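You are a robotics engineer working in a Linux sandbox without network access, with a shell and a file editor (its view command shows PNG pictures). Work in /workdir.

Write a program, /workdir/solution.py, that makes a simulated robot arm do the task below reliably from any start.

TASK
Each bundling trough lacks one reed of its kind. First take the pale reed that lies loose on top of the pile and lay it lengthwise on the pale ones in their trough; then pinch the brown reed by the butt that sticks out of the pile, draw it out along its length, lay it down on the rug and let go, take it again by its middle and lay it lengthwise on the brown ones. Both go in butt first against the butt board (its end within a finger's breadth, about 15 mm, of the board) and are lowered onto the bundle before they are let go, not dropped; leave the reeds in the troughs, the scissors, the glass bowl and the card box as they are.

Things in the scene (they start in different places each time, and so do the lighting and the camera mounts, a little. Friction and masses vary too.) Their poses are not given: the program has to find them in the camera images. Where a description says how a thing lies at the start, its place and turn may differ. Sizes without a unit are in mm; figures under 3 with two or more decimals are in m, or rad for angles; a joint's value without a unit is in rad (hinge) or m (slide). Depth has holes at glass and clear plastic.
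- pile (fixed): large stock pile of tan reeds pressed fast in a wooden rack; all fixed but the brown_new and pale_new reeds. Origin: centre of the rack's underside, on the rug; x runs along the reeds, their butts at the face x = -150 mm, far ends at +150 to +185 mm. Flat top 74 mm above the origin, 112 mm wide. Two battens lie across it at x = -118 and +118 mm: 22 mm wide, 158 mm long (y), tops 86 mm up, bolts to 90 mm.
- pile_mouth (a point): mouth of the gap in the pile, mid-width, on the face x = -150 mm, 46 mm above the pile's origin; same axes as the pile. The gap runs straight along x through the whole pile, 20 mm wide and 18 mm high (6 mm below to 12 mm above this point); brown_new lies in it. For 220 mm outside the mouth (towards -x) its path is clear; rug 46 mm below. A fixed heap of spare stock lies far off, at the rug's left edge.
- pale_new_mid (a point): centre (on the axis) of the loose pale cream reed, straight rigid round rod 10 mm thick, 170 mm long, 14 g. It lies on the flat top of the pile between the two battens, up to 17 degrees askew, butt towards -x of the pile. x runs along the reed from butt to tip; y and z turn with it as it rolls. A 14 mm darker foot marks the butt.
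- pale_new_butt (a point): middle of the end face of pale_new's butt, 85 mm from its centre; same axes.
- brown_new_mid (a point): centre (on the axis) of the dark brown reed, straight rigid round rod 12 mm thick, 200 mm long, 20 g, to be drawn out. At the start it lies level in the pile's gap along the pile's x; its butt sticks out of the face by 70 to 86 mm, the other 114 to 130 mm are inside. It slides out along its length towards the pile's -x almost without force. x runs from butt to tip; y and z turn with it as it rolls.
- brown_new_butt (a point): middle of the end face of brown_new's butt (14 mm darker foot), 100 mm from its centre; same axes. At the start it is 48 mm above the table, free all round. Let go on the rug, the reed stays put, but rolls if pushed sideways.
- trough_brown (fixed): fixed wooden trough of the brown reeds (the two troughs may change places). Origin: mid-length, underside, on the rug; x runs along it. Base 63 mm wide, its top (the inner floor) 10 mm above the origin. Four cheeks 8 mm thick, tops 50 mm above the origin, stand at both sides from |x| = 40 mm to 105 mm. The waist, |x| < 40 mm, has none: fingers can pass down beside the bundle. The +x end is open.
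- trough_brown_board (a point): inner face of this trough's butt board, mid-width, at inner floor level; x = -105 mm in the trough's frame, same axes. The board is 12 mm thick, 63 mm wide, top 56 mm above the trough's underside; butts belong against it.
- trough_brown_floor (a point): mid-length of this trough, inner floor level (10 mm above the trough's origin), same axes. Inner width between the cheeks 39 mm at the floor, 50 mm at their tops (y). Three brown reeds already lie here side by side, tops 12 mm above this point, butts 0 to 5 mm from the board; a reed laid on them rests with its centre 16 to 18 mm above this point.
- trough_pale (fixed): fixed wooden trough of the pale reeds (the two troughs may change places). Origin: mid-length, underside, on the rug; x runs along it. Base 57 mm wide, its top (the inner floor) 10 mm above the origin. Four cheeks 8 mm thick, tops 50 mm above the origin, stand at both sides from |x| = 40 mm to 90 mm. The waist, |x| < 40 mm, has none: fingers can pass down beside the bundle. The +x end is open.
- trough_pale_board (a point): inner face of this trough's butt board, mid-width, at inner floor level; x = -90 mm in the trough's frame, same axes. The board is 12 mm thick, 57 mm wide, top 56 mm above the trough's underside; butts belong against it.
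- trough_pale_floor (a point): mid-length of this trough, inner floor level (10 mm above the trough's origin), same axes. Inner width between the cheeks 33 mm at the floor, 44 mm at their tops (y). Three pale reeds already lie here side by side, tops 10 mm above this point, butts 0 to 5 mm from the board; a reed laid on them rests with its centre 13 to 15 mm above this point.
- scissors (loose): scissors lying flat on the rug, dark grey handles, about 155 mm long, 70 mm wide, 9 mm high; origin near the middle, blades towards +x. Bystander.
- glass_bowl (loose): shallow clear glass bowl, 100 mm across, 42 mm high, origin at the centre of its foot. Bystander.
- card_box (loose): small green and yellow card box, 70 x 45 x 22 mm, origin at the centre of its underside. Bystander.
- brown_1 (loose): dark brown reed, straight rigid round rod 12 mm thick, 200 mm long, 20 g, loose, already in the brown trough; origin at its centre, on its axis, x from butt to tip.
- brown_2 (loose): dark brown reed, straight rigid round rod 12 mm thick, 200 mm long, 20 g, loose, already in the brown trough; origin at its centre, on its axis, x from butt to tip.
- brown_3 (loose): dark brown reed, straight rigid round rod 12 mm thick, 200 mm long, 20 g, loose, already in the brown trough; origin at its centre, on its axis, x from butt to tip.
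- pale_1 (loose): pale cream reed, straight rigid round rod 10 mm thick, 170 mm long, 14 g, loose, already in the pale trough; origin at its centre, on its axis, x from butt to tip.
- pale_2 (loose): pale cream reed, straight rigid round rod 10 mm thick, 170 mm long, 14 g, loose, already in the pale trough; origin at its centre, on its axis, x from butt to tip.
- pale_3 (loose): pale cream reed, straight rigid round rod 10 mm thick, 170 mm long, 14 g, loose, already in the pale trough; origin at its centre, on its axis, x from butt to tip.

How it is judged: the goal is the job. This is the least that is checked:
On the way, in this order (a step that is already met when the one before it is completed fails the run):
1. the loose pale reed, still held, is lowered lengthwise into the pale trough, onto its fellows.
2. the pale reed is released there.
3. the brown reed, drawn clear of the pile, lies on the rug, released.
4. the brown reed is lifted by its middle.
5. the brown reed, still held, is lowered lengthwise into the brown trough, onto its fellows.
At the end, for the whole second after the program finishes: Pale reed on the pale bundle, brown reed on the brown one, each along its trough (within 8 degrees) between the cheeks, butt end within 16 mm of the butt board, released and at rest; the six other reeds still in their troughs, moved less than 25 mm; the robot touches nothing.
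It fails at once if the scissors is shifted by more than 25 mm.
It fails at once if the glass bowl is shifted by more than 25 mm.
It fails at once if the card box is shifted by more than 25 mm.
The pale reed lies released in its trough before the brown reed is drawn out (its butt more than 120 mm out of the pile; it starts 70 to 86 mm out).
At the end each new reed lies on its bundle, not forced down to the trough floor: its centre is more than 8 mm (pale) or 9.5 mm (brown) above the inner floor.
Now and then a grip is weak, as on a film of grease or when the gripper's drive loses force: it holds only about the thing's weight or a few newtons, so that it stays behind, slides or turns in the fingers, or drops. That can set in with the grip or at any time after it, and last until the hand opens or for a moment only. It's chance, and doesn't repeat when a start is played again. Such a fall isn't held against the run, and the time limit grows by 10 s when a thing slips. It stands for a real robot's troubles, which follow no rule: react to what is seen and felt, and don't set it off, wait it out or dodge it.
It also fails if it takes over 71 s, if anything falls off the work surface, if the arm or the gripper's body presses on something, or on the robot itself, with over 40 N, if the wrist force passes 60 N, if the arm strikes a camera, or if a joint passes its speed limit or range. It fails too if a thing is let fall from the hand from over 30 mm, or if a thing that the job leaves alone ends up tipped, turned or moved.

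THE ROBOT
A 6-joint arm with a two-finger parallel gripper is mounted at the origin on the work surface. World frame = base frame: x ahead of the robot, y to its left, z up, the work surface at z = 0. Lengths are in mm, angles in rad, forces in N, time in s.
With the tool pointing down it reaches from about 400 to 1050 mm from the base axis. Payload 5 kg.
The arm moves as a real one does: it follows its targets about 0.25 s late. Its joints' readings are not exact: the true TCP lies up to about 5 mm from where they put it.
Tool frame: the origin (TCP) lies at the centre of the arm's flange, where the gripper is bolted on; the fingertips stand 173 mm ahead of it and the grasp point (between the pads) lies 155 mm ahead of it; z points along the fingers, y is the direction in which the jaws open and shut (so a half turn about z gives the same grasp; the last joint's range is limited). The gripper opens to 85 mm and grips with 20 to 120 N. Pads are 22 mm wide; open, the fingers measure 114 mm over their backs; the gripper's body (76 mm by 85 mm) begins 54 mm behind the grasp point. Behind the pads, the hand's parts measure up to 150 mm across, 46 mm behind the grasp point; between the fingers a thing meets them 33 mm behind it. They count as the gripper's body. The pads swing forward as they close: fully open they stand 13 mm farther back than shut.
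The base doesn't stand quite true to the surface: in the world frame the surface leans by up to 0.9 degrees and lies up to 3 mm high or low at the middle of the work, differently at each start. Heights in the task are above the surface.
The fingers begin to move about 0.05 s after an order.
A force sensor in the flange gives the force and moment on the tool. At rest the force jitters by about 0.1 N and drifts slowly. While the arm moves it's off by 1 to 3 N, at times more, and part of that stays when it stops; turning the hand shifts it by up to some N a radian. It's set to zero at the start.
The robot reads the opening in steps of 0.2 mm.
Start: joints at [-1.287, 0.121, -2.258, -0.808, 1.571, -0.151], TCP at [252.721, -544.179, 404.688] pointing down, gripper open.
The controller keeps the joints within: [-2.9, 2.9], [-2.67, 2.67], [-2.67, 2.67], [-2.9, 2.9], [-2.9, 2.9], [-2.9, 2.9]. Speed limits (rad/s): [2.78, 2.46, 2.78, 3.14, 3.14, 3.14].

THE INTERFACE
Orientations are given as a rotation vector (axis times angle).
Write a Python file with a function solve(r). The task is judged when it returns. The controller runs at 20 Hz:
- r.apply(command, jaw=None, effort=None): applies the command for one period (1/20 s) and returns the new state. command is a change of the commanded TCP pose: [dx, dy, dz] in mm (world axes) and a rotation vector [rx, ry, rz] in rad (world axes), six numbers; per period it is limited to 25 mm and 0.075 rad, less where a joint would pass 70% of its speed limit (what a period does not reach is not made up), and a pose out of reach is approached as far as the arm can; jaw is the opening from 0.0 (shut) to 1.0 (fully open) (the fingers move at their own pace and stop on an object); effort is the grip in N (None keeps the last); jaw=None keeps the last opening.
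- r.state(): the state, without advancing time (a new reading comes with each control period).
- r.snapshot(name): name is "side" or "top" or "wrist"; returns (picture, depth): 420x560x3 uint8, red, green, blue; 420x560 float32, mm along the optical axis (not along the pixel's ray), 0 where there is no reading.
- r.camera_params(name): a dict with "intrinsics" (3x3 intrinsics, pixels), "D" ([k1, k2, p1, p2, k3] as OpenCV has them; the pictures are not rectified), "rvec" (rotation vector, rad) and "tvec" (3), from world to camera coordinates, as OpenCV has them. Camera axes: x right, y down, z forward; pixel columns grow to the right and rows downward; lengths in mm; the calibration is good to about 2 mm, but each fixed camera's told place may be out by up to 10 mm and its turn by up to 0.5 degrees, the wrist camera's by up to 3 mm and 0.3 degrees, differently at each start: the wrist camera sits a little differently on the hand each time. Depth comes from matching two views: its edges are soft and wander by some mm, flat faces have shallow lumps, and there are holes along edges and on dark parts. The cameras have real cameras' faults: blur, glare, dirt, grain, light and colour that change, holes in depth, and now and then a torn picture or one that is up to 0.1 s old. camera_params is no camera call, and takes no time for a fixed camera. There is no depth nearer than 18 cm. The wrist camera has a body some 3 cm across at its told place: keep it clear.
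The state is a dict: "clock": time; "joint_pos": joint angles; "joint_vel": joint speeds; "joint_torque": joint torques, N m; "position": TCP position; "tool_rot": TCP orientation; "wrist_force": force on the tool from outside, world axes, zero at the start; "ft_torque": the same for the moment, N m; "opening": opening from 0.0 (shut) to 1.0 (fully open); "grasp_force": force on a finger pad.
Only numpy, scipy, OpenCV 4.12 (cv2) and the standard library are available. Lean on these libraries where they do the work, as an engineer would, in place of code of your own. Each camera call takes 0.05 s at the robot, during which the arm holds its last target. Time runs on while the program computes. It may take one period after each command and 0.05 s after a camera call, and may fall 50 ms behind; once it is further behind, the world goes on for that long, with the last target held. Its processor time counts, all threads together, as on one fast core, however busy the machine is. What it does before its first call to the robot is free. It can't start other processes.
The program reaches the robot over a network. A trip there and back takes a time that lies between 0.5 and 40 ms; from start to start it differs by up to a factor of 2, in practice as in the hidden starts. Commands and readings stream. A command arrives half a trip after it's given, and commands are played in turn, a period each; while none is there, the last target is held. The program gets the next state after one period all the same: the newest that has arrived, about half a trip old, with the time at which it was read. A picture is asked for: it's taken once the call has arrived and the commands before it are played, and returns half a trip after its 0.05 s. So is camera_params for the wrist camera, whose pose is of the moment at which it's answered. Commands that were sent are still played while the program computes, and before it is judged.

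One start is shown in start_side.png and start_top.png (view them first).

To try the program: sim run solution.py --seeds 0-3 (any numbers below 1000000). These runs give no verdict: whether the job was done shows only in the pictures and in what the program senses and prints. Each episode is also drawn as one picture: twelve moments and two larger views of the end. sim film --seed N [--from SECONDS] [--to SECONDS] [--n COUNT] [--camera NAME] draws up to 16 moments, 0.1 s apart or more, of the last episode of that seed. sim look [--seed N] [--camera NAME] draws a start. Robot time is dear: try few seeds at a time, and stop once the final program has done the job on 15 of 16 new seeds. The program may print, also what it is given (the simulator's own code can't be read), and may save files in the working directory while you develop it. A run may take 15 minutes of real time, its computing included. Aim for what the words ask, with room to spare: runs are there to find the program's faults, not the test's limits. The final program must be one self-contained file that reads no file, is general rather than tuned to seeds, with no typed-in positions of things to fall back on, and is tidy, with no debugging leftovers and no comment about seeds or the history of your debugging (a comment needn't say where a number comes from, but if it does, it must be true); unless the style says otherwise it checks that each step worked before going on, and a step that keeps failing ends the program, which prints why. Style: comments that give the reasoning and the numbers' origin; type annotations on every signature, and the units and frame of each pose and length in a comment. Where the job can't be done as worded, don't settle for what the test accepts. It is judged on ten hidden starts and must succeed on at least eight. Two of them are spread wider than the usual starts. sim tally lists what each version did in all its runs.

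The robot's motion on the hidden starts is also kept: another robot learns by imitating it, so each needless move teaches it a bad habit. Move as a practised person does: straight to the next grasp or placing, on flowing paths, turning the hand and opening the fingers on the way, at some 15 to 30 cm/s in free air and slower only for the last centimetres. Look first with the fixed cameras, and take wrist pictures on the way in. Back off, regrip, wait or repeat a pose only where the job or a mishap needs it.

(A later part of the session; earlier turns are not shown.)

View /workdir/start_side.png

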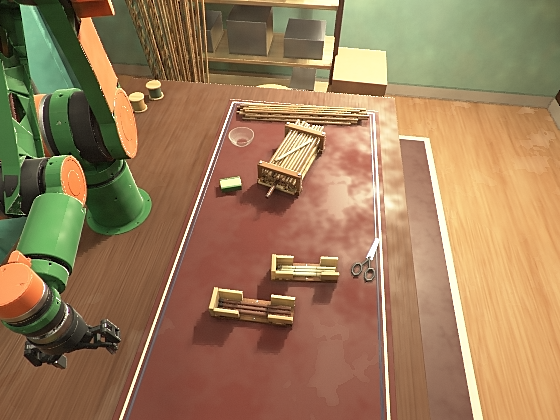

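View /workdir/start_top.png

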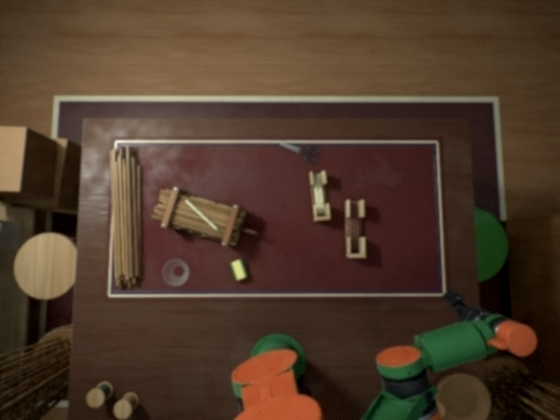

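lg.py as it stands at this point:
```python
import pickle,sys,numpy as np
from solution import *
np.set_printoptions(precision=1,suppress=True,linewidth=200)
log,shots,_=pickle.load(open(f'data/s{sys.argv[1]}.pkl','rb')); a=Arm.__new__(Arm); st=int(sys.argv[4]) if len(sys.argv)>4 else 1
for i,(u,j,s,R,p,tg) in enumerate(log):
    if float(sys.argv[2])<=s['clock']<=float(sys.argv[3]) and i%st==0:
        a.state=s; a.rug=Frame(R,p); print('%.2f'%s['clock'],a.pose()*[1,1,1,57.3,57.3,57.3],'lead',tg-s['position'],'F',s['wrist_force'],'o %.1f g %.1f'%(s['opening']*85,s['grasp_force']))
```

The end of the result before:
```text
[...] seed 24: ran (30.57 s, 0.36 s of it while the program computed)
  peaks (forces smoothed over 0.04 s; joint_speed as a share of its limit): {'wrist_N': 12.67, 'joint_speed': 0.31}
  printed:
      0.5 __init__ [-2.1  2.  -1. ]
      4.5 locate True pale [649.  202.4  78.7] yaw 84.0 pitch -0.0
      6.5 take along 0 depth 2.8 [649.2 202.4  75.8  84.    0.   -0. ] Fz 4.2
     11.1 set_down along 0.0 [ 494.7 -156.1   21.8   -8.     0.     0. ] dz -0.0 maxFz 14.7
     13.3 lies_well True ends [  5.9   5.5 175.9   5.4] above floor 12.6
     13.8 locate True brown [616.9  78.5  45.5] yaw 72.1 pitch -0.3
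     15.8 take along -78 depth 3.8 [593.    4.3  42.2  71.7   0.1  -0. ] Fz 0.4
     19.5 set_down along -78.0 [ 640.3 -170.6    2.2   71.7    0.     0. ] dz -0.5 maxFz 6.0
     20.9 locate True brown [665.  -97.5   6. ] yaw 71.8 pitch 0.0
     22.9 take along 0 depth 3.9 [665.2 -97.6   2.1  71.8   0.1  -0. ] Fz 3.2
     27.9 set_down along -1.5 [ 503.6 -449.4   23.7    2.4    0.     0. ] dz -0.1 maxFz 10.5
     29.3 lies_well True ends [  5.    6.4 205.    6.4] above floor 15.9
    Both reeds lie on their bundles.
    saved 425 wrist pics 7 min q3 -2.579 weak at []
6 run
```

```bash
cd /workdir; python3 lg.py 7217 6.2 12.3 4 | cut -c1-140; cat > inj.py <<'E'

_h=Job.holding; _done=set()
def _inj(s,reed):
    o=_h(s,reed); key=int(abs(s.robot.r.camera_params('top')['tvec'][0])*1000) if not _done else None
    if key is not None: _done.add('k'); s.plan_=PLAN[key]
    out=FACE_X-to_local(s.pile.pose,reed.rod.at(-reed.length/2)[:2])[0]; tx=to_local(reed.trough.pose,reed.rod.mid[:2]); z=reed.rod.mid[2]
    for i,c in enumerate(s.plan_):
        if i not in _done and eval(c,dict(pale=reed is s.pale,rug=reed.needs_rug,out=out,d=np.linalg.norm(tx),z=z,moved=np.linalg.norm((reed.rod.mid-reed.taken_at)[:2]))):
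            _done.add(i); print(_t(),'INJECT',c,reed.rod.mid); s.arm.set_opening(reed.thickness+5); s.inj_=4
    if getattr(s,'inj_',0):
        s.inj_-=1
        if s.inj_==0: reed.grip=None; raise Mishap('injected slip')
    return o
Job.holding=_inj
PLAN={31328:['pale and moved>3','rug and out>140'],13625:['pale and d<15 and z<62','rug and out>190'],18334:['pale and moved>200','not pale and not rug and moved>10']}
E
cat solution.py rec.py inj.py > dev.py; sim run dev.py --seeds 2,3,0
```

```text
6.30 [460.7 221.2  75.7  85.4   0.1  -0. ] lead [-0.  -0.  -0.4] F [-0.1  0.8  2.1] o 8.7 g 20.9
6.50 [460.7 221.2  75.7  85.4   0.1  -0. ] lead [ 0.1  0.  10.1] F [0.4 1.2 2. ] o 8.9 g 17.3
6.70 [460.1 220.8  81.8  85.4  -0.    0.3] lead [  1.2 -10.   27.8] F [ 0.2  0.5 -0.5] o 9.7 g 2.2
6.90 [463.9 212.6 105.2  84.3   0.2  -0.3] lead [  4.6 -47.   11.3] F [-0.   2.1  0.3] o 9.7 g 2.2
7.10 [470.1 177.4 118.6  79.6   0.4  -0.6] lead [  6.4 -67.1  -0.8] F [-0.2  0.4 -0.2] o 9.7 g 2.3
7.30 [475.8 125.6 119.6  72.9   0.3  -0.3] lead [  6.9 -71.   -0.5] F [0.7 0.9 0.6] o 9.7 g 2.4
7.50 [482.7  70.7 120.8  65.6   0.3  -0.2] lead [  6.8 -71.7  -0.5] F [ 0.5  1.8 -0.4] o 9.7 g 2.4
7.70 [488.   15.5 121.1  58.3   0.2  -0.1] lead [  8.2 -72.1   0.4] F [ 1.2  0.1 -1.2] o 9.7 g 2.4
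7.90 [495.5 -40.  123.4  51.    0.3  -0.2] lead [  8.  -72.3  -0.6] F [0.1 0.7 1.1] o 9.7 g 2.4
8.10 [502.5 -95.5 124.6  43.7   0.3  -0.1] lead [  8.  -72.4  -0.6] F [1.5 0.5 1.4] o 9.7 g 2.4
8.30 [ 509.5 -151.1  125.9   36.4    0.3   -0.1] lead [  8.  -72.5  -0.6] F [1.9 0.7 0.9] o 9.7 g 2.4
8.50 [ 516.5 -206.6  127.3   29.1    0.3   -0.1] lead [  8.1 -72.5  -0.7] F [ 0.3  0.7 -0.3] o 9.7 g 2.4
8.70 [ 523.5 -262.2  128.6   21.8    0.3   -0.1] lead [  8.1 -72.5  -0.8] F [ 0.4 -0.5  1.9] o 9.7 g 2.4
8.90 [ 530.4 -317.9  130.    14.4    0.2   -0.1] lead [  8.1 -72.4  -0.9] F [ 0.9 -0.   0.1] o 9.7 g 2.4
9.10 [ 537.3 -373.2  131.4    7.2    0.3   -0.1] lead [  6.7 -60.5  -1.4] F [ 1.6 -0.9 -1.2] o 9.7 g 2.4
9.30 [ 542.9 -419.1  132.2    1.3    0.3   -0.1] lead [  2.3 -23.4  -2.1] F [ 0.3 -0.7 -0.2] o 9.7 g 2.4
9.50 [ 544.  -436.7  131.    -1.1    0.1   -0. ] lead [ 0.7 -5.7 -1. ] F [-0.2  0.2  0.6] o 9.7 g 2.4
9.77 [ 544.8 -440.3  132.3   -1.7    0.    -0.2] lead [-0.  -1.8 -1.3] F [-0.1 -0.2  0.3] o 9.7 g 2.4
9.97 [ 544.7 -441.4  131.2   -1.9   -0.    -0.1] lead [  1.9  -0.5 -10.5] F [0.1 0.2 0.5] o 9.7 g 2.4
10.17 [ 546.6 -442.9  124.5   -2.     0.1   -0.3] lead [  6.1   1.  -32.6] F [0.  0.3 0.9] o 9.7 g 2.4
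10.37 [ 550.9 -442.1   98.7   -2.1   -0.    -0.1] lead [  3.5   1.1 -38.2] F [ 0.9 -0.9  0.4] o 9.7 g 2.4
10.57 [ 553.3 -440.8   66.5   -2.1   -0.2    0.1] lead [ -1.7   0.5 -32.1] F [-0.6 -1.   0.3] o 9.7 g 2.4
10.77 [ 552.3 -439.1   38.7   -2.1   -0.3    0.2] lead [ -1.3  -0.7 -13.7] F [ 0.2 -0.1  1.3] o 9.7 g 2.4
10.97 [ 552.  -439.6   27.6   -2.2   -0.1    0.1] lead [-0.4 -0.5 -4.9] F [-0.5  0.4  0.5] o 9.7 g 2.4
11.17 [ 552.8 -441.    26.3   -2.2    0.1   -0.1] lead [-0.5  0.3 -4.5] F [-0.4  0.4  1.5] o 9.7 g 2.4
11.37 [ 552.4 -440.7   23.5   -2.2    0.1   -0.1] lead [-0.2  0.1 -2.7] F [0.  0.1 1. ] o 9.7 g 2.4
11.57 [ 552.2 -440.5   21.6   -2.1    0.    -0. ] lead [-0.1  0.  -1.8] F [ 0.2 -0.7  1.6] o 9.7 g 2.4
11.77 [ 552.2 -440.5   20.6   -2.1    0.    -0. ] lead [-0.1  0.  -1.3] F [ 0.7 -0.2  1.9] o 9.7 g 2.4
11.97 [ 552.3 -440.5   19.8   -2.1    0.1   -0. ] lead [-0.   0.1  0.7] F [0.1 0.2 5.1] o 9.7 g 4.7
12.17 [ 552.2 -440.5   19.7   -2.1    0.    -0. ] lead [-0.1  0.1  1. ] F [-0.1 -0.1  0.6] o 25.8 g 0.0
seed 2: ran (38.33 s, 0.42 s of it while the program computed)
  peaks (forces smoothed over 0.04 s; joint_speed as a share of its limit): {'wrist_N': 20.72, 'joint_speed': 0.38}
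  printed:
      0.5 __init__ [ 2.4 -1.1 -0.4]
      4.8 locate True pale [575.7 314.3  79.1] yaw 69.6 pitch -0.1
      6.8 take along 0 depth 3.1 [575.8 314.4  76.   69.6  -0.1  -0. ] Fz 3.1
      7.4 INJECT pale and moved>3 [577.3 309.  104.1]
    pale reed, 7.7 s: injected slip
      8.9 seek None pale [583.2 290.8  84.9] yaw 65.9 pitch -4.2
     10.8 take along 0 depth 3.0 [583.2 290.6  81.9  65.9  -4.2  -0. ] Fz 0.7
     15.5 set_down along 1.0 [ 601.1 -167.5   21.6   -7.4    0.     0. ] dz -0.2 maxFz 12.0
     17.9 lies_well True ends [  6.    5.8 176.    5.3] above floor 13.4
     18.3 locate True brown [562.  193.9  46.2] yaw 82.1 pitch 0.1
     20.2 take along -78 depth 4.1 [551.3 116.7  41.9  82.    0.   -0. ] Fz -0.0
     21.2 INJECT rug and out>140 [553.2 128.7  48. ]
    brown reed, 21.5 s: injected slip
     22.7 seek None brown [550.5 116.7  38.1] yaw 81.7 pitch 8.3
     25.0 take along -78 depth 4.1 [539.6  41.   22.8  81.7   8.3  -0. ] Fz 0.9
     27.3 set_down along -78.0 [529.5 -33.8   1.9  82.    0.    0. ] dz -0.4 maxFz 21.6
     28.8 locate True brown [540.5  42.8   6. ] yaw 81.9 pitch -0.1
     30.6 take along 0 depth 4.0 [540.6  42.8   2.   81.9  -0.   -0. ] Fz 3.2
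     35.6 set_down along -1.0 [ 535.  -353.4   23.6    3.3    0.     0. ] dz -0.1 maxFz 13.8
     37.0 lies_well True ends [  4.8   6.5 204.8   6.9] above floor 16.0
    Both reeds lie on their bundles.
    saved 31328 wrist pics 9 min q3 -2.622 weak at [21.1]
seed 3: ran (40.94 s, 0.45 s of it while the program computed)
  peaks (forces smoothed over 0.04 s; joint_speed as a share of its limit): {'wrist_N': 37.32, 'joint_speed': 0.33}
  printed:
      0.5 __init__ [ 0.  -0.6  1. ]
      4.3 locate True pale [602.1 176.5  79.2] yaw 70.3 pitch 0.0
      6.2 take along 0 depth 2.9 [602.3 176.6  76.2  70.3   0.1  -0. ] Fz 4.3
     10.2 INJECT pale and d<15 and z<62 [ 544.2 -321.4   55.4]
    pale reed, 10.5 s: injected slip
     12.0 seek None pale [ 542.6 -311.    23.2] yaw -4.8 pitch -0.2
     14.3 take along 0 depth 1.4 [ 542.8 -311.1   21.8   -4.8   -0.1   -0. ] Fz 1.7
     17.8 set_down along -3.5 [ 539.3 -321.2   23.2   -4.5    0.     0. ] dz -1.5 maxFz 11.4
     20.1 lies_well True ends [  3.4   3.6 173.4   3.3] above floor 13.8
     20.5 locate True brown [541.6  48.9  46.1] yaw 69.9 pitch -0.0
     22.4 take along -78 depth 4.0 [514.8 -24.2  42.   69.4   0.   -0. ] Fz -0.1
     23.7 INJECT rug and out>190 [505.  -50.8  58.5]
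    brown reed, 24.1 s: injected slip
     25.5 seek None brown [496.2 -66.5  30.5] yaw 68.4 pitch -14.5
     27.7 take along 0 depth 4.1 [496.  -67.3  26.6  68.4 -14.4  -0. ] Fz -0.7
     31.3 set_down along 0.0 [503.2 -48.9   1.9   8.4   0.    0. ] dz -0.6 maxFz 11.6
     32.7 locate True brown [504.6 -48.9   6. ] yaw 8.4 pitch 0.0
     34.6 take along 0 depth 4.0 [504.8 -49.1   2.    8.3   0.1  -0. ] Fz 2.8
     38.2 set_down along -0.5 [ 519.9 -115.6   23.6   10.7    0.     0. ] dz 0.0 maxFz 19.5
     39.6 lies_well True ends [  6.6   5.8 206.6   6.9] above floor 15.8
    Both reeds lie on their bundles.
    saved 13625 wrist pics 10 min q3 -2.629 weak at []
seed 0: ran (40.03 s, 0.3 s of it while the program computed)
  peaks (forces smoothed over 0.04 s; joint_speed as a share of its limit): {'wrist_N': 15.11, 'joint_speed': 0.33}
  printed:
      0.5 __init__ [ 2.  -1.3  0.8]
      4.4 locate True pale [477.9 239.8  79.2] yaw 78.7 pitch -0.0
      6.4 take along 0 depth 3.0 [478.  239.9  76.1  78.7  -0.   -0. ] Fz 4.6
      7.9 INJECT pale and moved>200 [522.4  35.9 127.6]
    pale reed, 8.2 s: injected slip
      9.6 seek None pale [546.1 -52.3   5.1] yaw 23.0 pitch 0.1
     12.1 take along 0 depth 3.0 [546.3 -52.3   2.1  23.    0.1  -0. ] Fz 2.8
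     15.8 set_down along -1.5 [ 559.1 -137.4   21.6   -1.4    0.     0. ] dz -0.1 maxFz 14.7
     18.4 lies_well True ends [  6.2   6.  176.2   5.3] above floor 13.5
     18.7 locate True brown [501.3 117.5  46. ] yaw 96.0 pitch -0.0
     20.6 take along -78 depth 4.0 [509.7  40.1  42.   96.5   0.   -0. ] Fz -0.2
     24.6 set_down along -78.0 [542.3 -71.9   2.   51.4   0.    0. ] dz -0.7 maxFz 8.7
     26.2 locate True brown [591.9 -10.8   6. ] yaw 51.1 pitch 0.0
     28.1 take along 0 depth 4.0 [592.1 -10.7   2.1  51.1   0.   -0. ] Fz 3.3
     29.1 INJECT not pale and not rug and moved>10 [589.8 -25.2  81.9]
    brown reed, 29.4 s: injected slip
     30.6 seek None brown [586.3 -64.9  19.2] yaw 42.5 pitch -7.9
     32.9 take along 0 depth 4.0 [586.1 -65.3  15.3  42.5  -7.8  -0. ] Fz 2.2
     37.3 set_down along -0.5 [ 482.2 -343.4   23.6   -7.3    0.     0. ] dz -0.1 maxFz 15.9
     38.7 lies_well True ends [  5.3   6.3 205.3   6.4] above floor 15.8
    Both reeds lie on their bundles.
    saved 18334 wrist pics 9 min q3 -2.620 weak at []
seed 0 drawn, picture: /workdir/pics/film_25_0.png
seed 2 drawn, picture: /workdir/pics/film_25_2.png
seed 3 drawn, picture: /workdir/pics/film_25_3.png
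3 run
```

View /workdir/pics/film_25_3.png

```bash
cd /workdir; python3 lg.py 13625 23.0 38.3 1 | awk '{print}' | python3 -c "
import sys,re
L=sys.stdin.read().splitlines()
F=[[float(x) for x in re.search(r'F \[(.*?)\]',l).group(1).split()] for l in L]
for l,f in zip(L,F):
    if sum(x*x for x in f)**.5>9: print(l)"; python3 lg.py 13625 0 23 1 | python3 -c "
import sys,re
for l in sys.stdin.read().splitlines():
    if sum(float(x)**2 for x in re.search(r'F \[(.*?)\]',l).group(1).split())**.5>9: print(l)"
```

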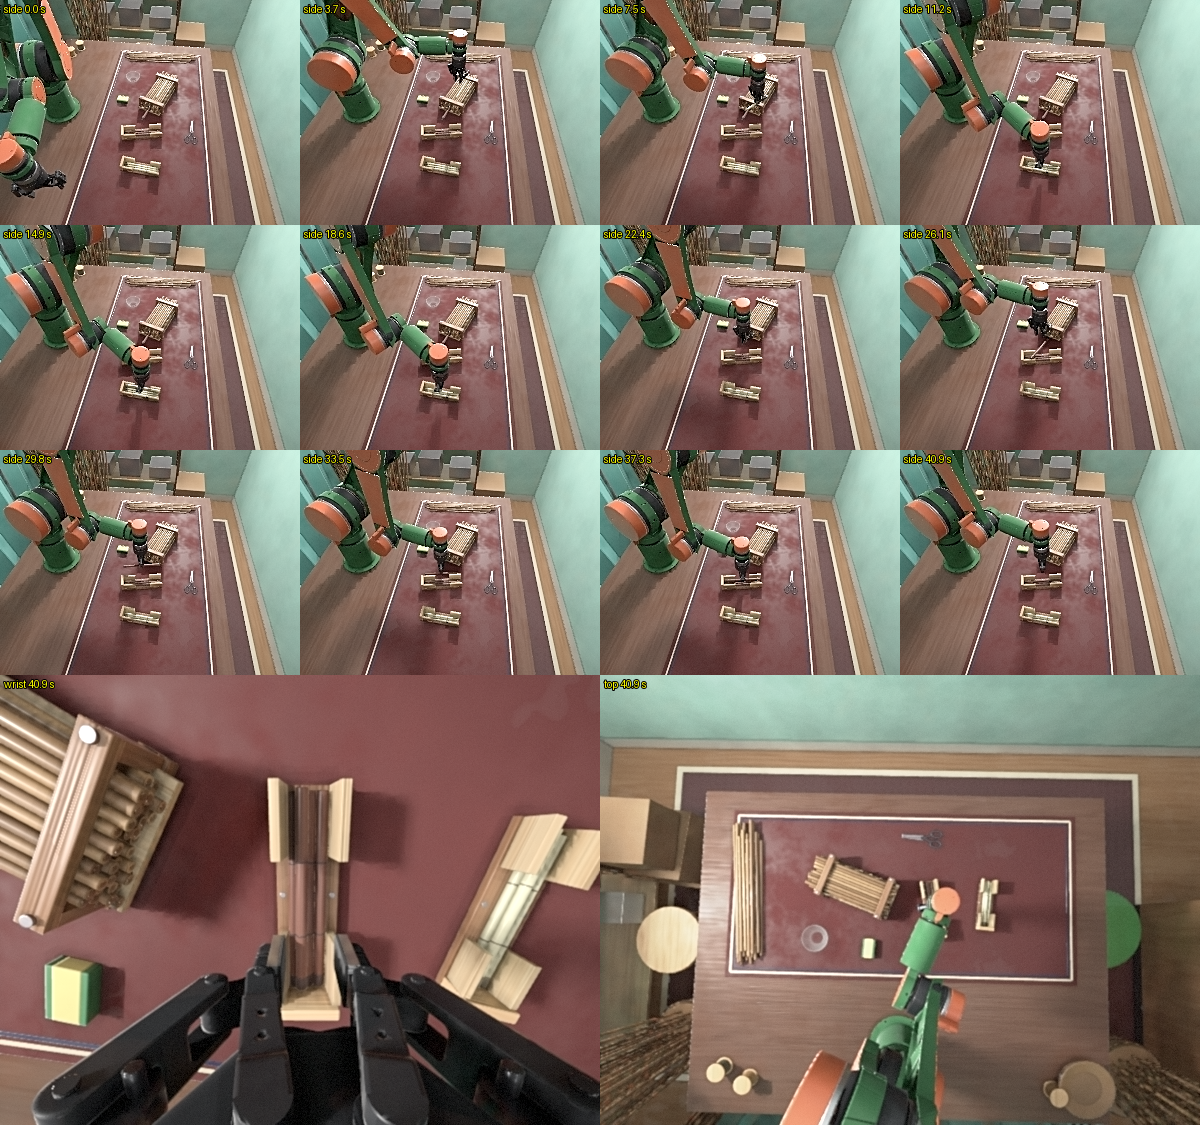

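```text
31.12 [503.5 -49.    1.5   8.4   0.1  -0. ] lead [-0.1  0.   0.7] F [-5.1 -0.2  9.6] o 10.7 g 22.3
31.17 [503.6 -49.    1.5   8.4   0.1  -0. ] lead [-0.1  0.   0.8] F [-5.1 -0.3 11.6] o 10.7 g 22.5
38.00 [ 520.2 -115.7   24.2   10.7    0.1   -0. ] lead [-0.1  0.  -2.1] F [-3.6  0.8  9.1] o 10.7 g 22.0
38.05 [ 520.4 -115.7   24.    10.7    0.1   -0.1] lead [-0.2  0.1  0.8] F [-7.2  1.2 17.6] o 10.7 g 22.6
38.10 [ 520.6 -115.8   24.    10.7    0.2   -0.1] lead [-0.3  0.1  0.9] F [-8.   1.1 19.5] o 10.7 g 22.8
10.43 [ 542.8 -320.    28.4   -5.4   -0.2    0.2] lead [ 0.  -0.3 -5.4] F [-10.7  10.5  50.8] o 15.0 g 26.2
10.47 [ 544.1 -320.7   28.3   -5.3    0.1    0.1] lead [-0.5 -0.  -5.7] F [-5.6  7.4 29.3] o 15.0 g 14.9
10.53 [ 544.7 -321.1   27.7   -5.3    0.2    0. ] lead [-0.7  0.2 -5.3] F [-3.5  9.  21.1] o 15.0 g 10.9
10.57 [ 545.  -321.3   27.1   -5.3    0.2    0. ] lead [-0.9  0.3 -4.5] F [-9.9 12.3 39. ] o 15.0 g 19.9
10.62 [ 545.2 -322.    27.    -5.4    0.3   -0.1] lead [-1.   0.6 -3.7] F [ -3.6 -13.8  29.2] o 18.5 g 15.0
10.68 [ 545.3 -322.7   26.8   -5.4    0.3   -0.3] lead [-1.1  0.9 -1.7] F [-4.5 -7.4 19.9] o 25.1 g 10.5
10.72 [ 545.3 -322.8   26.3   -5.4    0.3   -0.3] lead [-1.2  0.9  1.9] F [-4.8 -5.7 31.8] o 26.0 g 16.2
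10.78 [ 545.3 -322.7   26.1   -5.4    0.3   -0.3] lead [-1.2  0.9  6.9] F [-5.3 -3.6 30.7] o 26.0 g 15.5
10.82 [ 545.4 -322.8   26.3   -5.4    0.3   -0.3] lead [-1.3  0.9 13. ] F [-5.6 -4.3 22.2] o 26.0 g 11.0
10.88 [ 545.3 -322.5   26.7   -5.4    0.3   -0.2] lead [-1.4  0.9 19.9] F [ 0.1 -3.5  9.9] o 26.0 g 5.0
17.68 [ 539.6 -321.3   21.9   -4.5    0.1   -0. ] lead [-0.1  0.   0.8] F [-3.3  4.2  8.8] o 8.7 g 22.1
17.73 [ 539.7 -321.3   21.8   -4.5    0.1   -0. ] lead [-0.1  0.   0.8] F [-3.7  5.8 11.4] o 8.7 g 22.4
```

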